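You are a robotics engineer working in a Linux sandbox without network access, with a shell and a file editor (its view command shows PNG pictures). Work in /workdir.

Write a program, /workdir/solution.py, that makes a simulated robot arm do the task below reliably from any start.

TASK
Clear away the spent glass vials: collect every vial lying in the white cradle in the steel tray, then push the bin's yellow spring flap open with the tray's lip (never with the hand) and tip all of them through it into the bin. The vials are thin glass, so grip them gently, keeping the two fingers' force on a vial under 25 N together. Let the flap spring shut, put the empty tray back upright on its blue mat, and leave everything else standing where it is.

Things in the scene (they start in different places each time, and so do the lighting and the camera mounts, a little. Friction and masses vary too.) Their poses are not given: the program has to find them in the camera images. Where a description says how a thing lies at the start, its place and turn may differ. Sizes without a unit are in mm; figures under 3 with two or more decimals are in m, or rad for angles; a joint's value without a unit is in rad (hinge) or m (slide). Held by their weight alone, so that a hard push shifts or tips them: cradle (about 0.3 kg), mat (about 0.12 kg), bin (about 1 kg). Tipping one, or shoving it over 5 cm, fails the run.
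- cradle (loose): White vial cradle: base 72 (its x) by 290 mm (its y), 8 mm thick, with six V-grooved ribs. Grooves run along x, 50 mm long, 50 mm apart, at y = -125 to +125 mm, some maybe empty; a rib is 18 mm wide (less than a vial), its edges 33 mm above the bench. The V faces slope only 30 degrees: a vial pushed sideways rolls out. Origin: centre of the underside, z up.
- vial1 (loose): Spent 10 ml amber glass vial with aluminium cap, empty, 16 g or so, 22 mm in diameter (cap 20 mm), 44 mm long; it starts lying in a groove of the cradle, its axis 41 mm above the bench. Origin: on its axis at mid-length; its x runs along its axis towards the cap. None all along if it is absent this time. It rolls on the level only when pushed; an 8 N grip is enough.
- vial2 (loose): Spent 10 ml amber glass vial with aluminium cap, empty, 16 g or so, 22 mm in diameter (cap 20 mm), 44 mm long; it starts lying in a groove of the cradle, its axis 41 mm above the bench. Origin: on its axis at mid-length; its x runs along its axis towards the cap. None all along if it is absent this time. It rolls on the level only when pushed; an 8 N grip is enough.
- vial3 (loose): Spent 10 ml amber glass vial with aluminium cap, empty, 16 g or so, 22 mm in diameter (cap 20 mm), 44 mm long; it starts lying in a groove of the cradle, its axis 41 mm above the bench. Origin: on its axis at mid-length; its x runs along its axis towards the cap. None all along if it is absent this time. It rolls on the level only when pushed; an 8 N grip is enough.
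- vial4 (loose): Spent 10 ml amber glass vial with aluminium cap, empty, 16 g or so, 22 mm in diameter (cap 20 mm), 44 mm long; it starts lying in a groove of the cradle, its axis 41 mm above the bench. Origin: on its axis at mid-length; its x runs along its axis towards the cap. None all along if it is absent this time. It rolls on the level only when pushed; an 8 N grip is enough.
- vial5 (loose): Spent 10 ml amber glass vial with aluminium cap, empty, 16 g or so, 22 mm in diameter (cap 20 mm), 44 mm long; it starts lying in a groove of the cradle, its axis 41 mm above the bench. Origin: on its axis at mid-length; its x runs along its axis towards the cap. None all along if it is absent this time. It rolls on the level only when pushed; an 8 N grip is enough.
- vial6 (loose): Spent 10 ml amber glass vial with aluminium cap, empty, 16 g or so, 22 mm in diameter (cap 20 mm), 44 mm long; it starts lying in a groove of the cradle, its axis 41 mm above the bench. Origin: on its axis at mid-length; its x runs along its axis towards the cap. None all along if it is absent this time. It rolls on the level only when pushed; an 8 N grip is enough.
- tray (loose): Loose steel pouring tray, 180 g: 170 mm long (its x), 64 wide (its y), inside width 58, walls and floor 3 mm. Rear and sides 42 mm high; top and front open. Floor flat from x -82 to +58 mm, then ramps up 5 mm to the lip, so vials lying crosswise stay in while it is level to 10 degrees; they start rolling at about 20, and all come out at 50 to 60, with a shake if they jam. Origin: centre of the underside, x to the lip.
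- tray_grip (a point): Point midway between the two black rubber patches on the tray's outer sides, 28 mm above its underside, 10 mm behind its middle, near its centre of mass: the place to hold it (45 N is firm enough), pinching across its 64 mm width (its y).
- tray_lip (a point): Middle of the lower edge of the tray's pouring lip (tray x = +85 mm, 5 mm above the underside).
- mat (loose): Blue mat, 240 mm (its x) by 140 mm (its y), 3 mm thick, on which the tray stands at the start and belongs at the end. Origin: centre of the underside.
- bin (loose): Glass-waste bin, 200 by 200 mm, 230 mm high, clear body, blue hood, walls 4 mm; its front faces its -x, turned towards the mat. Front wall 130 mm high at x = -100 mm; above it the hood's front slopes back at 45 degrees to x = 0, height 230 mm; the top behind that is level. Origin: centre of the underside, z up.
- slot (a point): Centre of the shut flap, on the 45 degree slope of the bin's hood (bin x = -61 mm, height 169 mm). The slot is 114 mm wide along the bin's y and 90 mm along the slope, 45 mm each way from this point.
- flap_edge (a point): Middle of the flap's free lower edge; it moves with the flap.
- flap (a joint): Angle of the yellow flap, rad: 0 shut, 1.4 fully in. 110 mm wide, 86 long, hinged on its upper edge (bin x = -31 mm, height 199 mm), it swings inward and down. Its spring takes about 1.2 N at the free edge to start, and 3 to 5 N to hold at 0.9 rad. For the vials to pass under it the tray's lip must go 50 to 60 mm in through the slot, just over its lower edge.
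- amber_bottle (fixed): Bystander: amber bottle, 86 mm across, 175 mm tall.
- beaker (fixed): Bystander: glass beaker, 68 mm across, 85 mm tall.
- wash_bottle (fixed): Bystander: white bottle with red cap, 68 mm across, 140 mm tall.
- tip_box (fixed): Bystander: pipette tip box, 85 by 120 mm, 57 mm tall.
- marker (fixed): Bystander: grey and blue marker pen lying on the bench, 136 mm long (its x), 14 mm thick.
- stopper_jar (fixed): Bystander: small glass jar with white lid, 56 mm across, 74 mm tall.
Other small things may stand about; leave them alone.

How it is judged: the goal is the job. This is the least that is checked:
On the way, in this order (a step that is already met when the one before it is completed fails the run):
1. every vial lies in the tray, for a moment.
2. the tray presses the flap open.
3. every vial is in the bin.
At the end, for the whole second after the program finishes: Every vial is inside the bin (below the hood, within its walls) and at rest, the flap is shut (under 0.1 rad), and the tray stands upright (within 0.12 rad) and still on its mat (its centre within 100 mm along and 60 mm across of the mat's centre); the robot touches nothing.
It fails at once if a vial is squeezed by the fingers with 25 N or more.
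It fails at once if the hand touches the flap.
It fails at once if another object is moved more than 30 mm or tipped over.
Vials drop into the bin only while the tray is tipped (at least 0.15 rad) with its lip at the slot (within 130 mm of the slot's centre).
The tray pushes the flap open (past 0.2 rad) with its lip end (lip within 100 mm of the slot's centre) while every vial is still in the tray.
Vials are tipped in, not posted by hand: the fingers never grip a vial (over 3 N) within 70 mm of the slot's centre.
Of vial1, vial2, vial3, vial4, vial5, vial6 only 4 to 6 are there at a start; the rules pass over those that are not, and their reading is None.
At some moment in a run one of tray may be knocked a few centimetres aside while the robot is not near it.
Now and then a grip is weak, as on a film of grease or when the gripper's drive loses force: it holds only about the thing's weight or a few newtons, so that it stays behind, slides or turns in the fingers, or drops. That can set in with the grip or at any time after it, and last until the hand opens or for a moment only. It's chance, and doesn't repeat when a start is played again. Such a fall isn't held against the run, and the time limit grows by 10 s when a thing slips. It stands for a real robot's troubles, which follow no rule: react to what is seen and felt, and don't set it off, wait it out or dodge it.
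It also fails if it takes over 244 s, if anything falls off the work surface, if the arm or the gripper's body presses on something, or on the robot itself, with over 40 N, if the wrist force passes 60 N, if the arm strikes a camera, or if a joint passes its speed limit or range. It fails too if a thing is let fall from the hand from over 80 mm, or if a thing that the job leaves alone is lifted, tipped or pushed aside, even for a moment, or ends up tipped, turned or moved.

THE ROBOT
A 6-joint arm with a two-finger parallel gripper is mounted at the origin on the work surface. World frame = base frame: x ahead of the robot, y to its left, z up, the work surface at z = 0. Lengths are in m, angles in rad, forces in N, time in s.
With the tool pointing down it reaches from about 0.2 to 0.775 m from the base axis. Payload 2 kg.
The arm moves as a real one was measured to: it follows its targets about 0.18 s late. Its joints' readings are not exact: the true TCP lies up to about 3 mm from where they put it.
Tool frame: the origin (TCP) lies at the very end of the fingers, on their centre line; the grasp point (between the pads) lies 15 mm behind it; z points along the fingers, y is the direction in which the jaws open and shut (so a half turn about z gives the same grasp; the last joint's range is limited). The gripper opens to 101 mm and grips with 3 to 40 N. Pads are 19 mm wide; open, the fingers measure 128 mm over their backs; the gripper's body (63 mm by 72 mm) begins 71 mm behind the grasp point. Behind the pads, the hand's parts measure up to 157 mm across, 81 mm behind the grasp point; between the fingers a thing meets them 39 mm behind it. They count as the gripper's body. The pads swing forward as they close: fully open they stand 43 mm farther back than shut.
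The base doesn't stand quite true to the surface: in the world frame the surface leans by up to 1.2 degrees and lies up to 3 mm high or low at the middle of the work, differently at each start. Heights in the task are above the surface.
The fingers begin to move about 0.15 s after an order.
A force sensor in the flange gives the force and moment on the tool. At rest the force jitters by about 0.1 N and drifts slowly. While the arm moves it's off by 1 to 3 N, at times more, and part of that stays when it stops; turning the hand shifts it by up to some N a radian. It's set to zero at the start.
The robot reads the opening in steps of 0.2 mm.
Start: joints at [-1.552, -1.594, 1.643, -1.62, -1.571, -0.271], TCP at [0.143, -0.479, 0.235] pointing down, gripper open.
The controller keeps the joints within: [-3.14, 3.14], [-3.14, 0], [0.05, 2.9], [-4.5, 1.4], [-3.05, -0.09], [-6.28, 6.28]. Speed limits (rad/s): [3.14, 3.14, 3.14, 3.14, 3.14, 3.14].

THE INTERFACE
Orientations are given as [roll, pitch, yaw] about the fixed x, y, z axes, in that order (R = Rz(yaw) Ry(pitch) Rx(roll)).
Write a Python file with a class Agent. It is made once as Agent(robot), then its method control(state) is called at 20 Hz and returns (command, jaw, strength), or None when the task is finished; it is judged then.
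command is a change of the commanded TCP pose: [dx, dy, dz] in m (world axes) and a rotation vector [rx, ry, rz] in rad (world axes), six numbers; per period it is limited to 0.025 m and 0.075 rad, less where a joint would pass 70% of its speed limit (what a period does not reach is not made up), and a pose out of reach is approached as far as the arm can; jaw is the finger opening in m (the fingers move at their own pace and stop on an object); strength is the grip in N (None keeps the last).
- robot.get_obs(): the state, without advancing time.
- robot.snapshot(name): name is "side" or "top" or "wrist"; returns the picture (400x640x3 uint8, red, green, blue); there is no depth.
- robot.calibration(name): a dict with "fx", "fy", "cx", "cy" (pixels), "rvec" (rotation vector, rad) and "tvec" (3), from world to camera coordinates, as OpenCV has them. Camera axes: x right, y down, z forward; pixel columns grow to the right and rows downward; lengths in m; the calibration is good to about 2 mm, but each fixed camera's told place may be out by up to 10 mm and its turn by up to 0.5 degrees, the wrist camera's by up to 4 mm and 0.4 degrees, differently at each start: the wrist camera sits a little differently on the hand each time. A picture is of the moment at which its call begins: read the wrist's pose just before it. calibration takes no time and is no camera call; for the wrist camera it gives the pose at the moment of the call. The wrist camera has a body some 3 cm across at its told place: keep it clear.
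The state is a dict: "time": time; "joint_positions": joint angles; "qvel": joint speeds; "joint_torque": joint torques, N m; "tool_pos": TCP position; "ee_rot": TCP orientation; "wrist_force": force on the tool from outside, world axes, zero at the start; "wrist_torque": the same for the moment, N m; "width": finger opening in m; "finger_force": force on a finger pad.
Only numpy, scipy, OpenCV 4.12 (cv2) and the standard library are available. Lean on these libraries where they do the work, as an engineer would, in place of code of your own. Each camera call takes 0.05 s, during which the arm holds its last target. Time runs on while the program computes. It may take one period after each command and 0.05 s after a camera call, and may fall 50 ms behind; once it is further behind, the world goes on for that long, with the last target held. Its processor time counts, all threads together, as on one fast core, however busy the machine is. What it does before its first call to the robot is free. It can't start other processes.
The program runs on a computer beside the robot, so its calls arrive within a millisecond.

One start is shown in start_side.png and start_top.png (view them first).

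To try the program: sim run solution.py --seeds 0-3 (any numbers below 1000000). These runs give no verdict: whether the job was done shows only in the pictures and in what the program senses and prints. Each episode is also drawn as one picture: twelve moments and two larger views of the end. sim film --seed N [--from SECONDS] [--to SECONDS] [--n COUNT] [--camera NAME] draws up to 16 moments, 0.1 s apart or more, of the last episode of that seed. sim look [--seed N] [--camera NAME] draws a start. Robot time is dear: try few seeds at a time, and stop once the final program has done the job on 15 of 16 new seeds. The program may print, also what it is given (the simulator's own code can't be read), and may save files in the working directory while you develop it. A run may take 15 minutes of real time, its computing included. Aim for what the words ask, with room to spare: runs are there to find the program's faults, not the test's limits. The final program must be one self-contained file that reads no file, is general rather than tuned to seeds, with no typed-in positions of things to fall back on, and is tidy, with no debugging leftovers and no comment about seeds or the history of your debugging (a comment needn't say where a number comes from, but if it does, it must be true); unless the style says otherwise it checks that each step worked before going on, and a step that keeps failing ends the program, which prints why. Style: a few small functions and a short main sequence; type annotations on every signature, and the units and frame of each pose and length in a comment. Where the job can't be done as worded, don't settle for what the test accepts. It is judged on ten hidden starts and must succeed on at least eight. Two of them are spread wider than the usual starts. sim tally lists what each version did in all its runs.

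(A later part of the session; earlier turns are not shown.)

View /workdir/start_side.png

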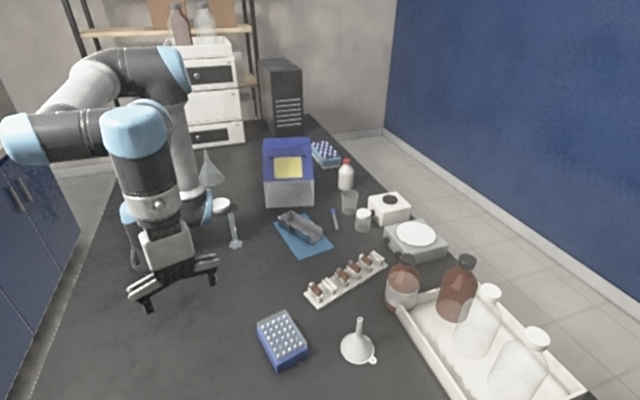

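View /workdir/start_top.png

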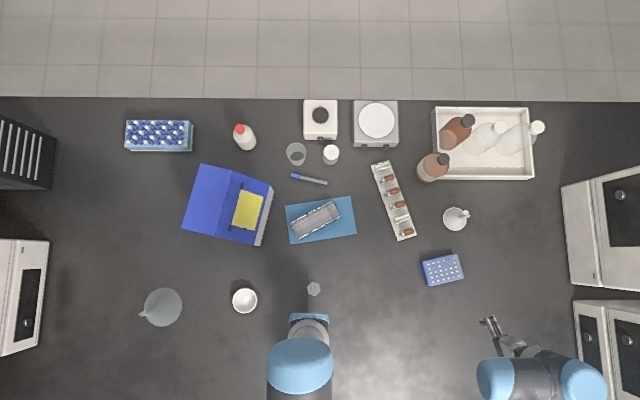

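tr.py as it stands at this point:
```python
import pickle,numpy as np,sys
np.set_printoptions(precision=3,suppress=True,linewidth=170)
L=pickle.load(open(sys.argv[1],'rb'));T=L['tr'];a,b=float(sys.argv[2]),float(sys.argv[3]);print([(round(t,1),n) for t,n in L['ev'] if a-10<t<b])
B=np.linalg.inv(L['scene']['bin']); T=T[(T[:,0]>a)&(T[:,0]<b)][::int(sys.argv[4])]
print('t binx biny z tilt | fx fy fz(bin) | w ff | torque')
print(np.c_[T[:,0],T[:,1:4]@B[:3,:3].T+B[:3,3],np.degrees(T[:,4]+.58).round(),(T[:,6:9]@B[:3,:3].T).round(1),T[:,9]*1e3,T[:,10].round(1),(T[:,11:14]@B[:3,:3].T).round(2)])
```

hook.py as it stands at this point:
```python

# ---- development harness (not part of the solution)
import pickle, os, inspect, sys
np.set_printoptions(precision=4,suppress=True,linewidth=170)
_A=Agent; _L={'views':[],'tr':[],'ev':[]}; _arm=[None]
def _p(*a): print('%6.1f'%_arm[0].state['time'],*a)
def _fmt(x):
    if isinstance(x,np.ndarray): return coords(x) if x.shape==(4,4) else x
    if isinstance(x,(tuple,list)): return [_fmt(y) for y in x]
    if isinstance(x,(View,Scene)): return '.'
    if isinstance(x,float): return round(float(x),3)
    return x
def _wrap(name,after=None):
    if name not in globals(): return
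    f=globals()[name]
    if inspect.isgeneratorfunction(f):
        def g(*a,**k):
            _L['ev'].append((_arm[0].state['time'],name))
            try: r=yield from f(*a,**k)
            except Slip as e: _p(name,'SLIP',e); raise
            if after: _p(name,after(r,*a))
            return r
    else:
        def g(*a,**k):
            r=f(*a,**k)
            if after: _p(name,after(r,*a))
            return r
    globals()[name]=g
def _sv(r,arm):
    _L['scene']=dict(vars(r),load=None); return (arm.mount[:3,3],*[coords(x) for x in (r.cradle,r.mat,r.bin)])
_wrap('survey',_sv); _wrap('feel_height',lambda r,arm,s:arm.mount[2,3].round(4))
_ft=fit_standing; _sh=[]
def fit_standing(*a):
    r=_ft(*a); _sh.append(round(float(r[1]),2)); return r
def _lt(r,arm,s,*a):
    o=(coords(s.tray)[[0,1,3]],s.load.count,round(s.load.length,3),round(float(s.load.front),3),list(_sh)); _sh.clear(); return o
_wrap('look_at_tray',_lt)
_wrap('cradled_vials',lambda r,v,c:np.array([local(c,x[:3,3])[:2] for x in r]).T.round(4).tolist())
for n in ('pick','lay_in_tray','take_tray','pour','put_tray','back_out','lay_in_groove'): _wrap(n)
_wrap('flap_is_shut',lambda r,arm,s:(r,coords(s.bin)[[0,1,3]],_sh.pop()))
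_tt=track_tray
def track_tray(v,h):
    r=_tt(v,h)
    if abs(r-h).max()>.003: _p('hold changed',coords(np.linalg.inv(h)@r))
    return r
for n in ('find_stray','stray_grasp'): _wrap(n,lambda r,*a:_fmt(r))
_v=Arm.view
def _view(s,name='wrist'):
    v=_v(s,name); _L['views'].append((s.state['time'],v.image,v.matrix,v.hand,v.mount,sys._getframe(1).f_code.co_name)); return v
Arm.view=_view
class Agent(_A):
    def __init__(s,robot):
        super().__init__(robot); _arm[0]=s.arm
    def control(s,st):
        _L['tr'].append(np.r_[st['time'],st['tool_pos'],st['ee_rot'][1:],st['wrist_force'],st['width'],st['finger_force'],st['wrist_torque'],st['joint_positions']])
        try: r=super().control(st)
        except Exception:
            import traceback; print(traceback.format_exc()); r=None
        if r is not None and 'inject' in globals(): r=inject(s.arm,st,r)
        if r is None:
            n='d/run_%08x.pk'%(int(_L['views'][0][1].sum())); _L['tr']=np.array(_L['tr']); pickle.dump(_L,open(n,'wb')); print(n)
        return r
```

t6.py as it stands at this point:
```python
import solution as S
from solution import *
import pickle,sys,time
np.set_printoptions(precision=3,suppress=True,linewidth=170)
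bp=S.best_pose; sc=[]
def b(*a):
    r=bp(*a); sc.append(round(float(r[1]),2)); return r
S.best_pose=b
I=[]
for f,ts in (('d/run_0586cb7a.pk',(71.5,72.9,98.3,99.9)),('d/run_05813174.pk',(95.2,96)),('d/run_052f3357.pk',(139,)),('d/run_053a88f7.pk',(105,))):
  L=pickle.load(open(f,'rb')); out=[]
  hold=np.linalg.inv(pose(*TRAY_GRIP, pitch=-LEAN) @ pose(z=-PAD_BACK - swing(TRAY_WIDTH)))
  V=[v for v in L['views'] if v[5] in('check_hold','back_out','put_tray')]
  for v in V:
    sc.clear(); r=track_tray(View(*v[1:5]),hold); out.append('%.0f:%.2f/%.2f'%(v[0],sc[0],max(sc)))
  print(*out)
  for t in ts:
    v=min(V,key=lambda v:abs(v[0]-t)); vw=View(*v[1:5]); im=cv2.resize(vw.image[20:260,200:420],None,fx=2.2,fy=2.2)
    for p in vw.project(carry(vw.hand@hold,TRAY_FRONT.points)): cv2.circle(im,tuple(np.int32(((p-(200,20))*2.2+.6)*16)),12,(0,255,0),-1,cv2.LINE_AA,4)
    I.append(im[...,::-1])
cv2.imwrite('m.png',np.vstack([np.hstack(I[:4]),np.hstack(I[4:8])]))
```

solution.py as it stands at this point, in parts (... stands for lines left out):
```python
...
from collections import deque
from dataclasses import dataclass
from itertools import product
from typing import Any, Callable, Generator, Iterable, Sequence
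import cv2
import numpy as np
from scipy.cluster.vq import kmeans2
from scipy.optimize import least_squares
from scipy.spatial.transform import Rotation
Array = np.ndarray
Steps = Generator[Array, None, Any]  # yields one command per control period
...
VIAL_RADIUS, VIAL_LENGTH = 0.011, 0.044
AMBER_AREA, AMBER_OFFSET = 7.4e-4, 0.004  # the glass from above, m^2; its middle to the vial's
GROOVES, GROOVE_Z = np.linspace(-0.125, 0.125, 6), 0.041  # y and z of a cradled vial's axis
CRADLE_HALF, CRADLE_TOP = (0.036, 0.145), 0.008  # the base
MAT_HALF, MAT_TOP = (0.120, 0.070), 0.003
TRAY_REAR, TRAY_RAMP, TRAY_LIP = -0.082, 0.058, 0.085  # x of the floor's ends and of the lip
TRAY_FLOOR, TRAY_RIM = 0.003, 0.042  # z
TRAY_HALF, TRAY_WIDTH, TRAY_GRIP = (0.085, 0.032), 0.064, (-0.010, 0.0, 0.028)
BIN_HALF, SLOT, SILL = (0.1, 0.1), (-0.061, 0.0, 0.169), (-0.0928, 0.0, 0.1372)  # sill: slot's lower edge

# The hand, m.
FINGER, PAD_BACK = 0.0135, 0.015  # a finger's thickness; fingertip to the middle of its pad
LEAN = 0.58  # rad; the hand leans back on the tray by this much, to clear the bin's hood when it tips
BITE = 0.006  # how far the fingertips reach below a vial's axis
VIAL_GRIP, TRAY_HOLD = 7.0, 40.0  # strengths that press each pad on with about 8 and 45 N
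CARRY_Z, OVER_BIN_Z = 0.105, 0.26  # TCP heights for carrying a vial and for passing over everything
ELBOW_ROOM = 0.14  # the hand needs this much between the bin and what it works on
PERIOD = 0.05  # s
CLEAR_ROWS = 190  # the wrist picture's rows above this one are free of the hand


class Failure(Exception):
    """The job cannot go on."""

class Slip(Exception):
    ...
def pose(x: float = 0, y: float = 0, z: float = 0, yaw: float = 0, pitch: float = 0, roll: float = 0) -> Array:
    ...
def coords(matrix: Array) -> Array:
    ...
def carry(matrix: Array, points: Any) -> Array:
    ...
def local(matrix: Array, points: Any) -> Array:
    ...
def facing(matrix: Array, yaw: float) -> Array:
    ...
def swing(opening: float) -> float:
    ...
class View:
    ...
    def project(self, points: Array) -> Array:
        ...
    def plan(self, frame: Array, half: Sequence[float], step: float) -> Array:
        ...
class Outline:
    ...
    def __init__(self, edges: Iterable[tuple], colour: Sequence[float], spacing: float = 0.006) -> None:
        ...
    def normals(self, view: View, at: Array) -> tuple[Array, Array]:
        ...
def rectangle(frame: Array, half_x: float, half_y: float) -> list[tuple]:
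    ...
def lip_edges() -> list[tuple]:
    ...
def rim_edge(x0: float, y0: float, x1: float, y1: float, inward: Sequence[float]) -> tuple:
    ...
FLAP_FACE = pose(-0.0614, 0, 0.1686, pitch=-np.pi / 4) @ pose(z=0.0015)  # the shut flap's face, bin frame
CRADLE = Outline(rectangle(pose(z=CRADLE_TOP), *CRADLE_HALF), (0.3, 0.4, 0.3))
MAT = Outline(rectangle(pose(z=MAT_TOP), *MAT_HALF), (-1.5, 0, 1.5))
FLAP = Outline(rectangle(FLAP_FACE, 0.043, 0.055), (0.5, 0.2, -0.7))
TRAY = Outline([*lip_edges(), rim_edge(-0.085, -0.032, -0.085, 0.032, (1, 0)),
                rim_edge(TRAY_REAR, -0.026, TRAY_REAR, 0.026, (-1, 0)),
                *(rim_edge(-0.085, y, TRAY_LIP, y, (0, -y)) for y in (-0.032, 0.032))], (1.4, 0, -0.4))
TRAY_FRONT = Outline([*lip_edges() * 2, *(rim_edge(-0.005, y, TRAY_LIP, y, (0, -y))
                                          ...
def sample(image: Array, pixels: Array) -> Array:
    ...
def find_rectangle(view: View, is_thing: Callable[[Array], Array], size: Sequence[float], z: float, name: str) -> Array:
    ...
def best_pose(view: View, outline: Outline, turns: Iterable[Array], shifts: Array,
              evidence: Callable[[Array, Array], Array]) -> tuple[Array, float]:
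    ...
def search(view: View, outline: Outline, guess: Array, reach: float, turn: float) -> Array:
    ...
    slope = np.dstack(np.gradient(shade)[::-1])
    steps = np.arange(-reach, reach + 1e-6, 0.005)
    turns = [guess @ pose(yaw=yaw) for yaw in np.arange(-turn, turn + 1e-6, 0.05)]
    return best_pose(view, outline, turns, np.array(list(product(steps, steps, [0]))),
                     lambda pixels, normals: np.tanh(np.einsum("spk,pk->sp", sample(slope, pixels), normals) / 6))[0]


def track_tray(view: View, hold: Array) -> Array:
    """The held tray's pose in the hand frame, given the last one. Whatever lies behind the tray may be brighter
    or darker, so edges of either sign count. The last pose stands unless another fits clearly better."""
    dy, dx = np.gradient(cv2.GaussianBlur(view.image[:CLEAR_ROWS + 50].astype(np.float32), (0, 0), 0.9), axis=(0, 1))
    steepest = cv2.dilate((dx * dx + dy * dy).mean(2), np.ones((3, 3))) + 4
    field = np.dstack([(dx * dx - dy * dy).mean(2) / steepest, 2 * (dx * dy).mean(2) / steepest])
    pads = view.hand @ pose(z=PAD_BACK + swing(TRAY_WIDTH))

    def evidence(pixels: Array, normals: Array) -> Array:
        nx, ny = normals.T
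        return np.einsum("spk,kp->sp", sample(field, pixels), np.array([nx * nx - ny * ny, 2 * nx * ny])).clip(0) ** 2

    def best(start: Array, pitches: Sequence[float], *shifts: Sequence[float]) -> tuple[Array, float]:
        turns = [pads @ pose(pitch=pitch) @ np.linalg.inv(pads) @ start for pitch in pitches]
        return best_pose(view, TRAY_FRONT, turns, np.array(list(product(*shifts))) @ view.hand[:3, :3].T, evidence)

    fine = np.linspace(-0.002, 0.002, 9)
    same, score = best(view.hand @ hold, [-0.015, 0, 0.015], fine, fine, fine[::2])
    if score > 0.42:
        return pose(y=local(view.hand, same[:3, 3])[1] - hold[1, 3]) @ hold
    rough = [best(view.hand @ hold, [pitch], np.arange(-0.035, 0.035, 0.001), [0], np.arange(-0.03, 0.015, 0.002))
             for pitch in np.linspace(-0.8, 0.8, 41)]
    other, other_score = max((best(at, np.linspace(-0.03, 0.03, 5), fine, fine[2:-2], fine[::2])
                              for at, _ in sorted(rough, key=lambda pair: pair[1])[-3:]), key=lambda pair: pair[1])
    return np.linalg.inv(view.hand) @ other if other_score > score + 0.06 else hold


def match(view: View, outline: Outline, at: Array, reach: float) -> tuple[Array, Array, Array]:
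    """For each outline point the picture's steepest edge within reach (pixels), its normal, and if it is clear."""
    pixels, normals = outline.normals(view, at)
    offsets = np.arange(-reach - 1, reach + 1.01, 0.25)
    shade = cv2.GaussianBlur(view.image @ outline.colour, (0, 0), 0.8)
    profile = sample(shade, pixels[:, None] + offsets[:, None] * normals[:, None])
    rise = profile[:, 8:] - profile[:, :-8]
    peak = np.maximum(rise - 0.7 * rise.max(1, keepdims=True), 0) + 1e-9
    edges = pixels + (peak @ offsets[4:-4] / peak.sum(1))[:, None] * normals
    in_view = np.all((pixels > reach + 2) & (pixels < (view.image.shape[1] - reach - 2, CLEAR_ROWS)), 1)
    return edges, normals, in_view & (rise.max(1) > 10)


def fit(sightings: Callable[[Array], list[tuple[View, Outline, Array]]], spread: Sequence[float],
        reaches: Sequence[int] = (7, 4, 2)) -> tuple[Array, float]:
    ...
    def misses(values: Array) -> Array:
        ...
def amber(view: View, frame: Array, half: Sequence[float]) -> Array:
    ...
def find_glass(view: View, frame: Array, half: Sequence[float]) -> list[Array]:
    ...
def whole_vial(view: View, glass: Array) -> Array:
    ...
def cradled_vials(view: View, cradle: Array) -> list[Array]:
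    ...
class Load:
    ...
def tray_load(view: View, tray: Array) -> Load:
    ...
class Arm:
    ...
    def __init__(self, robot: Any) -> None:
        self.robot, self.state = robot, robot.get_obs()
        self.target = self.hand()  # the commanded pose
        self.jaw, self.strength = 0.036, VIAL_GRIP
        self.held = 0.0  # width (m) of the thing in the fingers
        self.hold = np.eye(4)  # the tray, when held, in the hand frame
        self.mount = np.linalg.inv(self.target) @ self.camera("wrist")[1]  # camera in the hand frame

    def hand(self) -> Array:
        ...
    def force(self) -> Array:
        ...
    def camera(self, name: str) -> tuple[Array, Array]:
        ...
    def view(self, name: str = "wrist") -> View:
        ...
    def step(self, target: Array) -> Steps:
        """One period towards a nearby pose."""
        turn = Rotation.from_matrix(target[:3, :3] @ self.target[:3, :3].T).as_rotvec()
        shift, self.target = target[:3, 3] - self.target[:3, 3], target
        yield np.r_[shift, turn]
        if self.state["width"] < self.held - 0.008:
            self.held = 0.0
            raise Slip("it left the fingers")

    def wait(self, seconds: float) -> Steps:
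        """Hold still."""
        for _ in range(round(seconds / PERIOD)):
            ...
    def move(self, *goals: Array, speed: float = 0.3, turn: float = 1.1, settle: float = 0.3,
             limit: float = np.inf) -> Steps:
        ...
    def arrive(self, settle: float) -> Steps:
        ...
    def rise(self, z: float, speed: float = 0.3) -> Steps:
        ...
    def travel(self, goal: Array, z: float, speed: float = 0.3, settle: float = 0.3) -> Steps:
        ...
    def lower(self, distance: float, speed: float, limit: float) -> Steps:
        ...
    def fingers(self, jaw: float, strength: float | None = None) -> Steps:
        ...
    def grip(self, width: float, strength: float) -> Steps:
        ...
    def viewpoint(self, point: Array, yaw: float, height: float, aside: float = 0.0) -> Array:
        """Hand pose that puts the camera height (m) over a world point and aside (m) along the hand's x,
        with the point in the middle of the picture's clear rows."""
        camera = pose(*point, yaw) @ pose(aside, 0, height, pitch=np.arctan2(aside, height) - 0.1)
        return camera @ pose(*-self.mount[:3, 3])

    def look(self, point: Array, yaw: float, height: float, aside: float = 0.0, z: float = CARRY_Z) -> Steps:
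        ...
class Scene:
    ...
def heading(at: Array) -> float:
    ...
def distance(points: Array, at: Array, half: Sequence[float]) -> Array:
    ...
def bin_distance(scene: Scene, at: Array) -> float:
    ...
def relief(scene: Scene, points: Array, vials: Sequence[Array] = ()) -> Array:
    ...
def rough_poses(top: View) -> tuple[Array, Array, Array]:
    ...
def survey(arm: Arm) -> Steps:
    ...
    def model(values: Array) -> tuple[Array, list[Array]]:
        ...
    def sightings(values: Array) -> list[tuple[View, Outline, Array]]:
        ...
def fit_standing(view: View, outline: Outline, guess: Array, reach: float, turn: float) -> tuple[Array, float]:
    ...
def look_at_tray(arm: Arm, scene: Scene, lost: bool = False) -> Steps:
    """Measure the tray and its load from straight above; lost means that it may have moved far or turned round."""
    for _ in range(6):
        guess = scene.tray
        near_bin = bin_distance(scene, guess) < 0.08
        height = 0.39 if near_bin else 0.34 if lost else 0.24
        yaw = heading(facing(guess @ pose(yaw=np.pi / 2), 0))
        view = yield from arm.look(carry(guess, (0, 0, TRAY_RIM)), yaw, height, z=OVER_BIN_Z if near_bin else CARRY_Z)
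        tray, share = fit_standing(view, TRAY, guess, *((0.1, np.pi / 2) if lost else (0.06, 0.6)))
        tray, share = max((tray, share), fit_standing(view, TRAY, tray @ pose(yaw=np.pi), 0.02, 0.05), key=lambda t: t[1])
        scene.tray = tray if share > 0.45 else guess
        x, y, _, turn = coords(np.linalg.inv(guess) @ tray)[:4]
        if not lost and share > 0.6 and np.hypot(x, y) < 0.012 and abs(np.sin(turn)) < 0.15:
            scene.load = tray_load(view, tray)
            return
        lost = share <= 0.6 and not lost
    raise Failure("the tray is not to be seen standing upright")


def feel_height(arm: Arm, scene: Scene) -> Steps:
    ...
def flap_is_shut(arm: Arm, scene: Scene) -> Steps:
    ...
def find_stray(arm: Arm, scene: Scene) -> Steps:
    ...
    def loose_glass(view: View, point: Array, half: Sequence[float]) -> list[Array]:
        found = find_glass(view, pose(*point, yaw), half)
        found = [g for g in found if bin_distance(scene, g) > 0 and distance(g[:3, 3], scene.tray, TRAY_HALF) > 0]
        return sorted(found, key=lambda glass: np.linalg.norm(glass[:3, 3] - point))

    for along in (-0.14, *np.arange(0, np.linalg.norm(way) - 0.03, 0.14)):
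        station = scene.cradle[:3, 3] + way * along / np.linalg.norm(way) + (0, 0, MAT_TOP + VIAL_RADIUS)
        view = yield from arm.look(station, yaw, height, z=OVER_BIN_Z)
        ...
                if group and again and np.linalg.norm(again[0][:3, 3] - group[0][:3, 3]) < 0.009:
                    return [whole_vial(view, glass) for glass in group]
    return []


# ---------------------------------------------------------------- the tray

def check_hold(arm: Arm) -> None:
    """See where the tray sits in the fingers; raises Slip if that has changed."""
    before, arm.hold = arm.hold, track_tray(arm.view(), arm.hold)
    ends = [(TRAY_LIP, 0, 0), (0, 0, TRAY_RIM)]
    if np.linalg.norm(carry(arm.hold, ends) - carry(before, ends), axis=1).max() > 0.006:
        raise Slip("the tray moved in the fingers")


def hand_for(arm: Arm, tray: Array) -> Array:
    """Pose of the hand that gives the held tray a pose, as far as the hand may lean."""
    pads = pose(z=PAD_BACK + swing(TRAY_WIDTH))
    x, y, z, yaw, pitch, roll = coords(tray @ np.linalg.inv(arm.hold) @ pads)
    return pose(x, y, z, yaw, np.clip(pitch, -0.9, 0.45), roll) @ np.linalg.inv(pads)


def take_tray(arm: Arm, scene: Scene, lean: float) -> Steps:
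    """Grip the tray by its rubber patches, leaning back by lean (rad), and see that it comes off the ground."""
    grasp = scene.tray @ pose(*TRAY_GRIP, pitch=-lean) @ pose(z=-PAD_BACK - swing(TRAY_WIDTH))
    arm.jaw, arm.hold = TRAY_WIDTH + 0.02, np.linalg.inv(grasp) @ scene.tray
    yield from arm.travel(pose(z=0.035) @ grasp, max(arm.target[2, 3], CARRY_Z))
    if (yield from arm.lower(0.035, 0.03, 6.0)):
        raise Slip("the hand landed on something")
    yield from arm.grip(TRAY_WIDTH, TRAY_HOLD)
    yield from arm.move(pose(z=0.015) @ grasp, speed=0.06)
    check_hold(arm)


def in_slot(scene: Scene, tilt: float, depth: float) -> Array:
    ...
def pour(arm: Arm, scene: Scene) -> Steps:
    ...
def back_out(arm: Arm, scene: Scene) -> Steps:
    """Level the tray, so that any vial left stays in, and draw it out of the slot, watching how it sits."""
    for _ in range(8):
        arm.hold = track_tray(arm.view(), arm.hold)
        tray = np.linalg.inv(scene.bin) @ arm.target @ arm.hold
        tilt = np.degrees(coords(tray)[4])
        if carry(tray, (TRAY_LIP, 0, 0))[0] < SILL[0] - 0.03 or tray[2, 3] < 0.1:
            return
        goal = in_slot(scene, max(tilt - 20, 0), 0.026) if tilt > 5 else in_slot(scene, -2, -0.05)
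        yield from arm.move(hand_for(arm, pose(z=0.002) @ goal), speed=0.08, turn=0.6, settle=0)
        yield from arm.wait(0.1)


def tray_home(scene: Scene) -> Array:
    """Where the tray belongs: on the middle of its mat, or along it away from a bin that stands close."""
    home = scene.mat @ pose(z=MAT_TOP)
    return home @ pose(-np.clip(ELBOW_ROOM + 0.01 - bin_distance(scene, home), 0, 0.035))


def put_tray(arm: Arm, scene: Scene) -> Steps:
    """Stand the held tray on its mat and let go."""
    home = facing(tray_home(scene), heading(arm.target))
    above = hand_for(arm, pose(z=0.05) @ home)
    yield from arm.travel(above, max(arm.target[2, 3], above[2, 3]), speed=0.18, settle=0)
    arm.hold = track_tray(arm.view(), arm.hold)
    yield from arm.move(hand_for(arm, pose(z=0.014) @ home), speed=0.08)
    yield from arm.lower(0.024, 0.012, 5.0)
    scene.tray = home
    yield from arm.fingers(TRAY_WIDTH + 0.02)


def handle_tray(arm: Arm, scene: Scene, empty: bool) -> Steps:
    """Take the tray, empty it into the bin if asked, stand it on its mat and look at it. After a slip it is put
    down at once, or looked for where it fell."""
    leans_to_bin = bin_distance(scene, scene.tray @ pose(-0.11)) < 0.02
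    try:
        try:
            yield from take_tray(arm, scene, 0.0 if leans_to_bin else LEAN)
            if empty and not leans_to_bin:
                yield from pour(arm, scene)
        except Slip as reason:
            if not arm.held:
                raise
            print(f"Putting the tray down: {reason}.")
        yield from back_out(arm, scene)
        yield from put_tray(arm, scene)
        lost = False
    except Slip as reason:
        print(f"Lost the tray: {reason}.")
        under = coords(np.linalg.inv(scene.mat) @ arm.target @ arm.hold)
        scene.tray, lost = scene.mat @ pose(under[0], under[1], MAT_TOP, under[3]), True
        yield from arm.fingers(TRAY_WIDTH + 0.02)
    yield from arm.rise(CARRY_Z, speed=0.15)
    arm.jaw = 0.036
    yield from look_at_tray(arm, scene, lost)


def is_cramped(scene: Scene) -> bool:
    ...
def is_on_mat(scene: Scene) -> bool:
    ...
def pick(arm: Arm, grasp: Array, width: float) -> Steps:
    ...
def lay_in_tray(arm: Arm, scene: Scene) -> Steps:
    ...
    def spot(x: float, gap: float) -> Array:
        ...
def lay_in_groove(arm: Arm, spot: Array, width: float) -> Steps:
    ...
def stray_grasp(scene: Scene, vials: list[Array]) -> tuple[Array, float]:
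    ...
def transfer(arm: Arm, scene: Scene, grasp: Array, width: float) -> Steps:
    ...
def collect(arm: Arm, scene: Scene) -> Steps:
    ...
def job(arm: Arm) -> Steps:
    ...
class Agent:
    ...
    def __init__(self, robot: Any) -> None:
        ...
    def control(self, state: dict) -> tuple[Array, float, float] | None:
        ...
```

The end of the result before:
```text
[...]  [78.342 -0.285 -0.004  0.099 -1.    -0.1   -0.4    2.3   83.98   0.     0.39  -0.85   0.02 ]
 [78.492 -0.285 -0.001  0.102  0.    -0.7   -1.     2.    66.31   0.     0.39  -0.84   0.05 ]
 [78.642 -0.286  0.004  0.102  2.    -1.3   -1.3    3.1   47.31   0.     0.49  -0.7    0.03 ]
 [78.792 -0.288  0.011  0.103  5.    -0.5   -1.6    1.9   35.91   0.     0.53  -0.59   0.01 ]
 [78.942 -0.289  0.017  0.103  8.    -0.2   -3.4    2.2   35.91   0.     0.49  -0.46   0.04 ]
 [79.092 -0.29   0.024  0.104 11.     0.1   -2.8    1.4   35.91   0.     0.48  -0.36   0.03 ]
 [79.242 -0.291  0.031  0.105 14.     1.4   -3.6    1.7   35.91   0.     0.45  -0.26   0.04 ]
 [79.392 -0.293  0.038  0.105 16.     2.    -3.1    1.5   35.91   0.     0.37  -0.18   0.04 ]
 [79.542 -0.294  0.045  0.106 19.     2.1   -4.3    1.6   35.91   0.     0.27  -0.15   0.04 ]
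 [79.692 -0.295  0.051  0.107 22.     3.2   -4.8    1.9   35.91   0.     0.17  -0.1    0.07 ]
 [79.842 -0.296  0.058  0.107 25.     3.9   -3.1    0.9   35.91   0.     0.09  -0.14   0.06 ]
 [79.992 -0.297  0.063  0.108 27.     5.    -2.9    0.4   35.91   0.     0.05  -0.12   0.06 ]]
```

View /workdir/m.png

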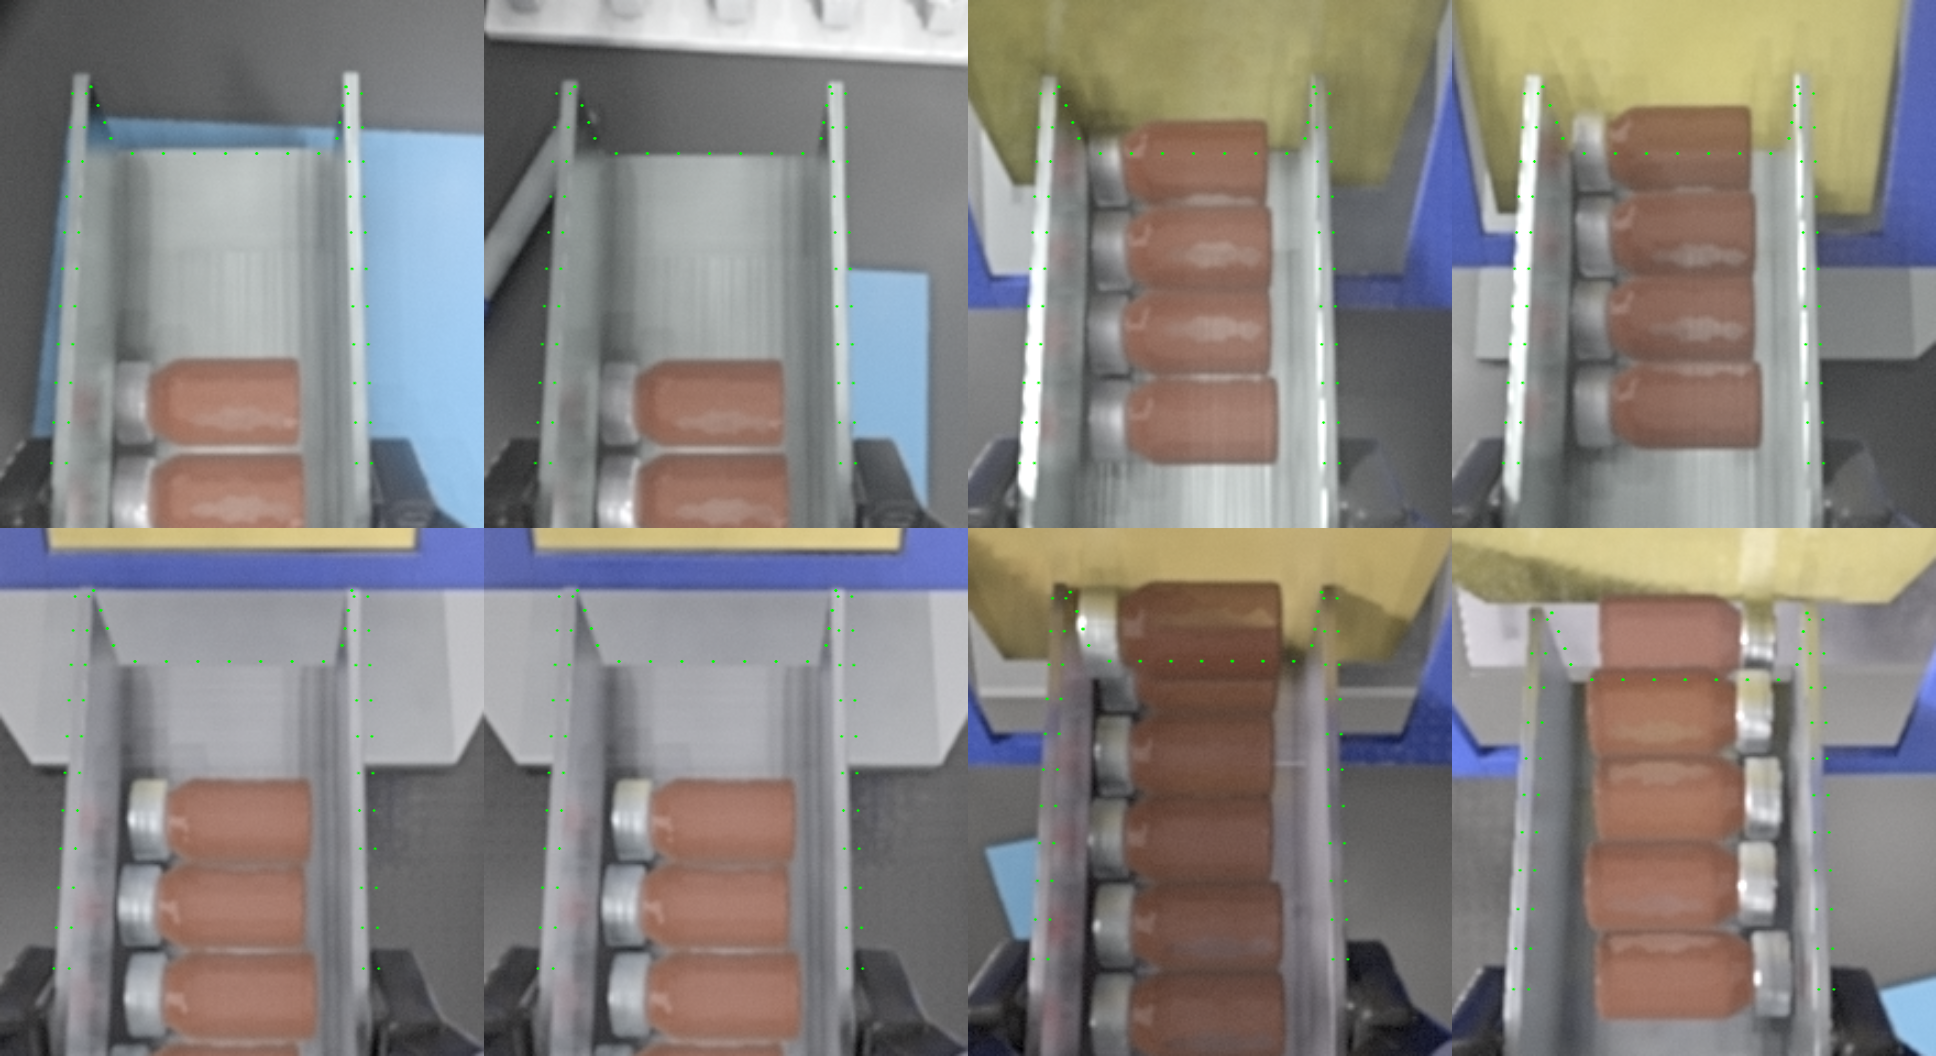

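```bash
cd /workdir; python3 tr.py d/run_0586cb7a.pk 72.1 72.7 1; python3 - <<'E'
s=open('solution.py').read()
def cut(a,b,new):
    global s
    i=s.index(a); j=s.index(b,i) if b else len(s); s=s[:i]+new+s[j:]
def rep(a,b):
    global s
    assert s.count(a)==1,(a,s.count(a)); s=s.replace(a,b)
rep("LEAN = 0.58","LEAN = 0.63")
cut("    fine = np.linspace(-0.002, 0.002, 9)","def match(",'''    def refine(start: Array) -> tuple[Array, float]:
        return best(start, np.linspace(-0.03, 0.03, 5), *(np.linspace(-mm, mm, 9) / 1000 for mm in (3, 2, 4)))

    same, score = best(view.hand @ hold, [0], [-0.0005, 0, 0.0005], np.linspace(-0.002, 0.002, 9), [-0.001, 0, 0.001])
    found = view.hand @ pose(y=local(view.hand, same[:3, 3])[1] - hold[1, 3]) @ hold
    near, near_score = refine(found)
    if near_score > max(score + 0.05, 0.42):
        found, score = near, near_score
    if near_score < 0.36:
        rough = [best(found, [pitch], np.arange(-0.035, 0.035, 0.001), [0], np.arange(-0.03, 0.015, 0.002))
                 for pitch in np.linspace(-0.8, 0.8, 41)]
        far, far_score = max((refine(at) for at, _ in sorted(rough, key=lambda pair: pair[1])[-4:]), key=lambda pair: pair[1])
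        if far_score > max(near_score + 0.11, 0.38):
            found, score = far, far_score
    return np.linalg.inv(view.hand) @ found, max(score, near_score) > 0.22


''')
rep('''def track_tray(view: View, hold: Array) -> Array:
    """The held tray's pose in the hand frame, given the last one. Whatever lies behind the tray may be brighter
    or darker, so edges of either sign count. The last pose stands unless another fits clearly better."""''','''def track_tray(view: View, hold: Array) -> tuple[Array, bool]:
    """The held tray's pose in the hand frame, given the last one, and whether it shows there. What lies behind it
    may be brighter or darker, so edges of either sign count. The last pose stands unless another fits clearly better."""''')
cut("def check_hold(","def hand_for(",'''def check_hold(arm: Arm) -> None:
    """See where the tray sits in the fingers; raises Slip if that is far from where it was gripped."""
    arm.hold, seen = track_tray(arm.view(), arm.hold)
    ends = [(TRAY_LIP, 0, 0), (0, 0, TRAY_RIM)]
    if not seen or np.linalg.norm(carry(arm.hold, ends) - carry(arm.gripped, ends), axis=1).max() > 0.009:
        raise Slip("the tray moved in the fingers")


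''')
rep("self.hold = np.eye(4)  # the tray, when held, in the hand frame","self.hold = self.gripped = np.eye(4)  # the held tray in the hand frame: now, and as it was gripped\n        self.weak = 0  # periods for which the grip has lacked force")
rep("    arm.jaw, arm.hold = TRAY_WIDTH + 0.02, np.linalg.inv(grasp) @ scene.tray\n","    arm.jaw = TRAY_WIDTH + 0.02\n    arm.hold = arm.gripped = np.linalg.inv(grasp) @ scene.tray\n")
s=s.replace("arm.hold = track_tray(arm.view(), arm.hold)\n","arm.hold, _ = track_tray(arm.view(), arm.hold)\n")
rep("np.clip(pitch, -0.9, 0.45)","np.clip(pitch, -0.95, 0.55)")
rep('''            raise Slip("it left the fingers")
''','''            raise Slip("it left the fingers")
        self.weak = self.weak + 1 if self.held == TRAY_WIDTH and self.state["finger_force"] < TRAY_HOLD / 3 else 0
        if self.weak == 5:
            raise Slip("the grip has lost its force")
''')
cut("def pour(","def tray_home(",'''def tipping(arm: Arm, scene: Scene, *tilts: float) -> list[Array]:
    """Hand poses for tilts (degrees) with the lip only just inside the slot. Deeper in, the tray's walls would
    push the flap near its hinge, hard enough to shove the bin."""
    depths = np.interp(tilts, (0, 20, 32, 45, STEEP), (0.035, 0.024, 0.019, 0.016, 0.018))
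    return [hand_for(arm, in_slot(scene, tilt, depth)) for tilt, depth in zip(tilts, depths)]


def open_flap(arm: Arm, scene: Scene) -> Steps:
    """Carry the tray to the slot and, still level, push the flap open with its lip."""
    ready = pose(z=0.01) @ in_slot(scene, -3, -0.05)
    for z in (0.07, hand_for(arm, ready)[2, 3]):
        yield from arm.rise(z, speed=0.15)
        check_hold(arm)
    yield from arm.move(hand_for(arm, ready), speed=0.2, turn=0.8)
    check_hold(arm)
    for way in ([(-2, -0.012), (-1, 0.005)], [(0, 0.035)]):
        yield from arm.move(*(hand_for(arm, in_slot(scene, *knot)) for knot in way), speed=0.06, settle=0, limit=BUMP)
        check_hold(arm)


def pour(arm: Arm, scene: Scene) -> Steps:
    """Tip the tray steeply, slide it in under the flap and shake it; again while vials show in it."""
    for tilts in ((10, 20), (32, 40)):
        yield from arm.move(*tipping(arm, scene, *tilts), speed=0.06, turn=0.45, settle=0, limit=BUMP)
        check_hold(arm)
    for attempt in range(3):
        deep, less = (hand_for(arm, in_slot(scene, STEEP, depth)) for depth in (0.058, 0.044))
        yield from arm.move(*tipping(arm, scene, 51, STEEP), deep, speed=0.06, turn=0.45, settle=0, limit=BUMP)
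        yield from arm.wait(0.5)
        for goal in (less, deep) * (attempt + 1):
            yield from arm.move(goal, speed=0.15, settle=0, limit=BUMP)
        yield from arm.wait(0.3)
        yield from arm.move(*tipping(arm, scene, STEEP, 51, 38), speed=0.08, turn=0.6, settle=0, limit=BUMP)
        yield from arm.wait(0.2)
        check_hold(arm)
        view = arm.view()
        if not tray_load(view, view.hand @ arm.hold).count:
            return


def back_out(arm: Arm, scene: Scene) -> Steps:
    """Level the tray, so that any vial left stays in, and draw it out of the slot, watching how it sits."""
    for _ in range(8):
        tray = np.linalg.inv(scene.bin) @ arm.target @ arm.hold
        tilt = np.degrees(coords(tray)[4])
        if carry(tray, (TRAY_LIP, 0, 0))[0] < SILL[0] - 0.03 or tray[2, 3] < 0.1:
            return
        if tilt > 3:
            way = tipping(arm, scene, tilt, max(tilt - 10, 0), max(tilt - 21, 0))
        else:
            way = [hand_for(arm, in_slot(scene, -2, -0.05))]
        yield from arm.move(*(pose(z=0.002) @ goal for goal in way), speed=0.08, turn=0.6, settle=0)
        if tilt < 63:
            arm.hold, _ = track_tray(arm.view(), arm.hold)


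''')
rep("        if tilt < 63:\n            arm.hold","        arm.hold")
rep("PERIOD = 0.05  # s","STEEP = 62  # degrees by which the tray is tipped\nBUMP = 12.0  # N; a rise in force that the flap cannot cause\nPERIOD = 0.05  # s")
rep("                yield from pour(arm, scene)","                yield from open_flap(arm, scene)\n                yield from pour(arm, scene)")
rep("pose(z=0.014) @ home), speed=0.08)\n    yield from arm.lower(0.024, 0.012, 5.0)","pose(z=0.011) @ home), speed=0.08)\n    yield from arm.lower(0.022, 0.008, 5.0)")
rep('''        return camera @ pose(*-self.mount[:3, 3])''','''        hand = camera @ pose(*-self.mount[:3, 3])
        hand[:2, 3] *= min(1, REACH / np.linalg.norm(hand[:2, 3]))
        return hand''')
rep("with the point in the middle of the picture's clear rows.","as far as the arm reaches, with the point in the middle of the picture's clear rows.")
rep("STEEP = 62","REACH = 0.72  # from the base axis, with the hand high up\nSTEEP = 62")
rep("view = yield from arm.look(station, yaw, height, z=OVER_BIN_Z)","view = yield from arm.look(station, yaw, height, max(-along, 0), OVER_BIN_Z)")
rep("height = 0.39 if near_bin else 0.34 if lost else 0.24","height = 0.39 if near_bin or lost else 0.24")
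rep("(0.06, 0.6)","(0.075, 0.5)")
open('solution.py','w').write(s)
h=open('hook.py').read()
h=h.replace("if abs(r-h).max()>.003: _p('hold changed',coords(np.linalg.inv(h)@r))","if abs(r[0]-h).max()>.003 or not r[1]: _p('hold changed',coords(np.linalg.inv(h)@r[0]),r[1])").replace("'pour',","'pour','open_flap',")
h=h.replace("_wrap('look_at_tray',_lt)","""_last=[None]
def _lt2(r,arm,s,*a):
    return _lt(r,arm,s)
_wrap('look_at_tray',_lt2)""")
open('hook.py','w').write(h)
E
cat > t6.py <<'E'
import solution as S
from solution import *
import pickle,sys,time,glob
np.set_printoptions(precision=3,suppress=True,linewidth=170)
bp=S.best_pose; sc=[]
def b(*a):
    r=bp(*a); sc.append(round(float(r[1]),2)); return r
S.best_pose=b
pads=pose(z=PAD_BACK+swing(.064)); rng=np.random.default_rng(0)
for f in sys.argv[2:]:
  L=pickle.load(open(f,'rb')); out=[];out2=[]
  h0=hold=np.linalg.inv(pose(*TRAY_GRIP, pitch=-float(sys.argv[1])) @ pose(z=-PAD_BACK - swing(TRAY_WIDTH))); last=0
  for v in [v for v in L['views'] if v[5] in('check_hold','back_out','put_tray')]:
    if v[0]-last>12: hold=h0
    last=v[0]; vw=View(*v[1:5])
    sc.clear(); r,ok=track_tray(vw,hold); d=coords(np.linalg.inv(hold)@r); hold=r
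    out.append('%.0f:%.2f/%.2f'%(v[0],sc[0],sc[1])+('/%.2f'%max(sc[2:]) if len(sc)>2 else '')+('' if abs(d[[0,2,4]]).max()<1e-4 else str(d[[0,2,4]]))+('' if ok else '!'))
    p=rng.choice([-1,1])*rng.uniform(.15,.4); r,ok=track_tray(vw,pads@pose(rng.uniform(-.01,.01),0,rng.uniform(0,.01),pitch=p)@np.linalg.inv(pads)@hold)
    e=np.linalg.norm(r[:3,3]+r[:3,0]*.085-hold[:3,3]-hold[:3,0]*.085); out2.append('%.0f%s'%(e*1e3,'' if ok else '!'))
  print(*out); print('  perturbed, lip error mm:',*out2)
E
OMP_NUM_THREADS=1 python3 t6.py .58 d/run_0586cb7a.pk d/run_05813174.pk d/run_052f3357.pk d/run_053a88f7.pk
```

```text
[(64.3, 'look_at_tray'), (66.3, 'take_tray'), (71.4, 'pour')]
t binx biny z tilt | fx fy fz(bin) | w ff | torque
[[72.125 -0.295 -0.024  0.062 -0.    -1.2    1.     1.    63.27  44.8    0.67  -1.13   0.01 ]
 [72.175 -0.295 -0.023  0.064 -0.    -1.     0.2    0.8   63.27  44.8    0.67  -1.21  -0.   ]
 [72.225 -0.295 -0.023  0.066 -0.    -0.9   -0.4    0.1   63.27  44.8    0.68  -1.24  -0.01 ]
 [72.275 -0.295 -0.023  0.068 -0.    -1.2   -0.2   -1.    63.27  44.8    0.65  -1.25   0.01 ]
 [72.325 -0.295 -0.023  0.07  -0.    -1.3   -0.2   -1.1   63.27  44.9    0.7   -1.25  -0.   ]
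 [72.375 -0.295 -0.023  0.074 -0.    -0.6    0.4   -0.7   63.46  33.6    0.7   -1.28  -0.01 ]
 [72.425 -0.295 -0.023  0.078 -0.    -1.3    0.7   -1.1   63.46  32.     0.71  -1.25  -0.   ]
 [72.475 -0.295 -0.023  0.083 -0.    -1.8    0.2   -0.9   63.46  31.5    0.67  -1.21   0.01 ]
 [72.525 -0.295 -0.023  0.089 -0.    -0.6   -0.2   -0.7   63.27  52.1    0.67  -1.29   0.01 ]
 [72.575 -0.295 -0.024  0.096 -0.    -0.7    0.6    0.    63.27  52.1    0.71  -1.23  -0.   ]
 [72.625 -0.295 -0.024  0.102 -0.    -1.     0.6    0.6   63.27  52.1    0.67  -1.22   0.01 ]
 [72.675 -0.295 -0.024  0.109 -0.    -0.5    0.4    0.3   63.27  52.1    0.68  -1.25  -0.01 ]]
71:0.37/0.59[ 0.003 -0.003 -0.015] 72:0.61/0.61 73:0.39/0.52[-0.001 -0.001  0.015] 73:0.54/0.54 74:0.59/0.59 89:0.35/0.58[ 0.003 -0.003 -0.015] 90:0.55/0.55 91:0.59/0.59 95:0.51/0.51 96:0.45/0.46 97:0.46/0.48 98:0.35/0.36/0.41 99:0.35/0.38 100:0.36/0.37 101:0.51/0.51 103:0.55/0.55 118:0.55/0.55 118:0.51/0.51 119:0.54/0.54 120:0.54/0.56 122:0.47/0.49 123:0.48/0.52 124:0.36/0.38 125:0.38/0.40 129:0.51/0.52 130:0.45/0.46 131:0.46/0.46 132:0.55/0.55 134:0.50/0.53
  perturbed, lip error mm: 9 0 0 0 0 26 8 10 2 2 2 15 9 19 0 1 8 10 0 10 2 2 44! 23 1 8 1 9 0
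89:0.46/0.52[-0.002  0.001  0.   ] 90:0.51/0.51 91:0.47/0.47 95:0.35/0.35/0.44 96:0.34/0.34/0.39 98:0.41/0.41
  perturbed, lip error mm: 10 13 29 34 9 18
97:0.43/0.58[ 0.003 -0.002  0.   ] 98:0.63/0.62 99:0.59/0.58 103:0.49/0.49 105:0.46/0.46 105:0.41/0.44 106:0.38/0.38 108:0.36/0.35/0.41 112:0.35/0.35/0.36 113:0.43/0.43 114:0.40/0.40 116:0.52/0.51 117:0.58/0.58 132:0.54/0.54 133:0.53/0.53 134:0.48/0.48 134:0.53/0.53 136:0.48/0.48 137:0.48/0.48 138:0.37/0.39 139:0.24/0.32/0.32 143:0.32/0.32/0.36 144:0.40/0.40 146:0.39/0.41 147:0.53/0.53 149:0.54/0.54 170:0.54/0.54 170:0.51/0.51 171:0.50/0.50 172:0.51/0.51 174:0.48/0.48 174:0.47/0.47 175:0.35/0.39 177:0.29/0.32/0.34 181:0.36/0.46[ 0.001  0.001 -0.03 ] 182:0.47/0.48 183:0.49/0.50 184:0.47/0.47 186:0.57/0.57
  perturbed, lip error mm: 0 9 0 7 4 5 9 21! 30 25 10 2 12 1 3 22 9 9 12 17 6 45! 8 10 1 13 13 12 1 12 3 12 6 42 13 7 3 1 11
93:0.52/0.53 94:0.48/0.56[-0.    -0.001 -0.03 ] 95:0.53/0.53 97:0.41/0.42 98:0.47/0.48 99:0.43/0.44 100:0.33/0.36/0.36 101:0.32/0.37 105:0.33/0.38 107:0.30/0.34/0.35 108:0.38/0.40 109:0.37/0.42[-0.001  0.002  0.03 ] 112:0.51/0.51
  perturbed, lip error mm: 9 3 0 2 8 1 42! 31 28! 15 33 42! 2
```

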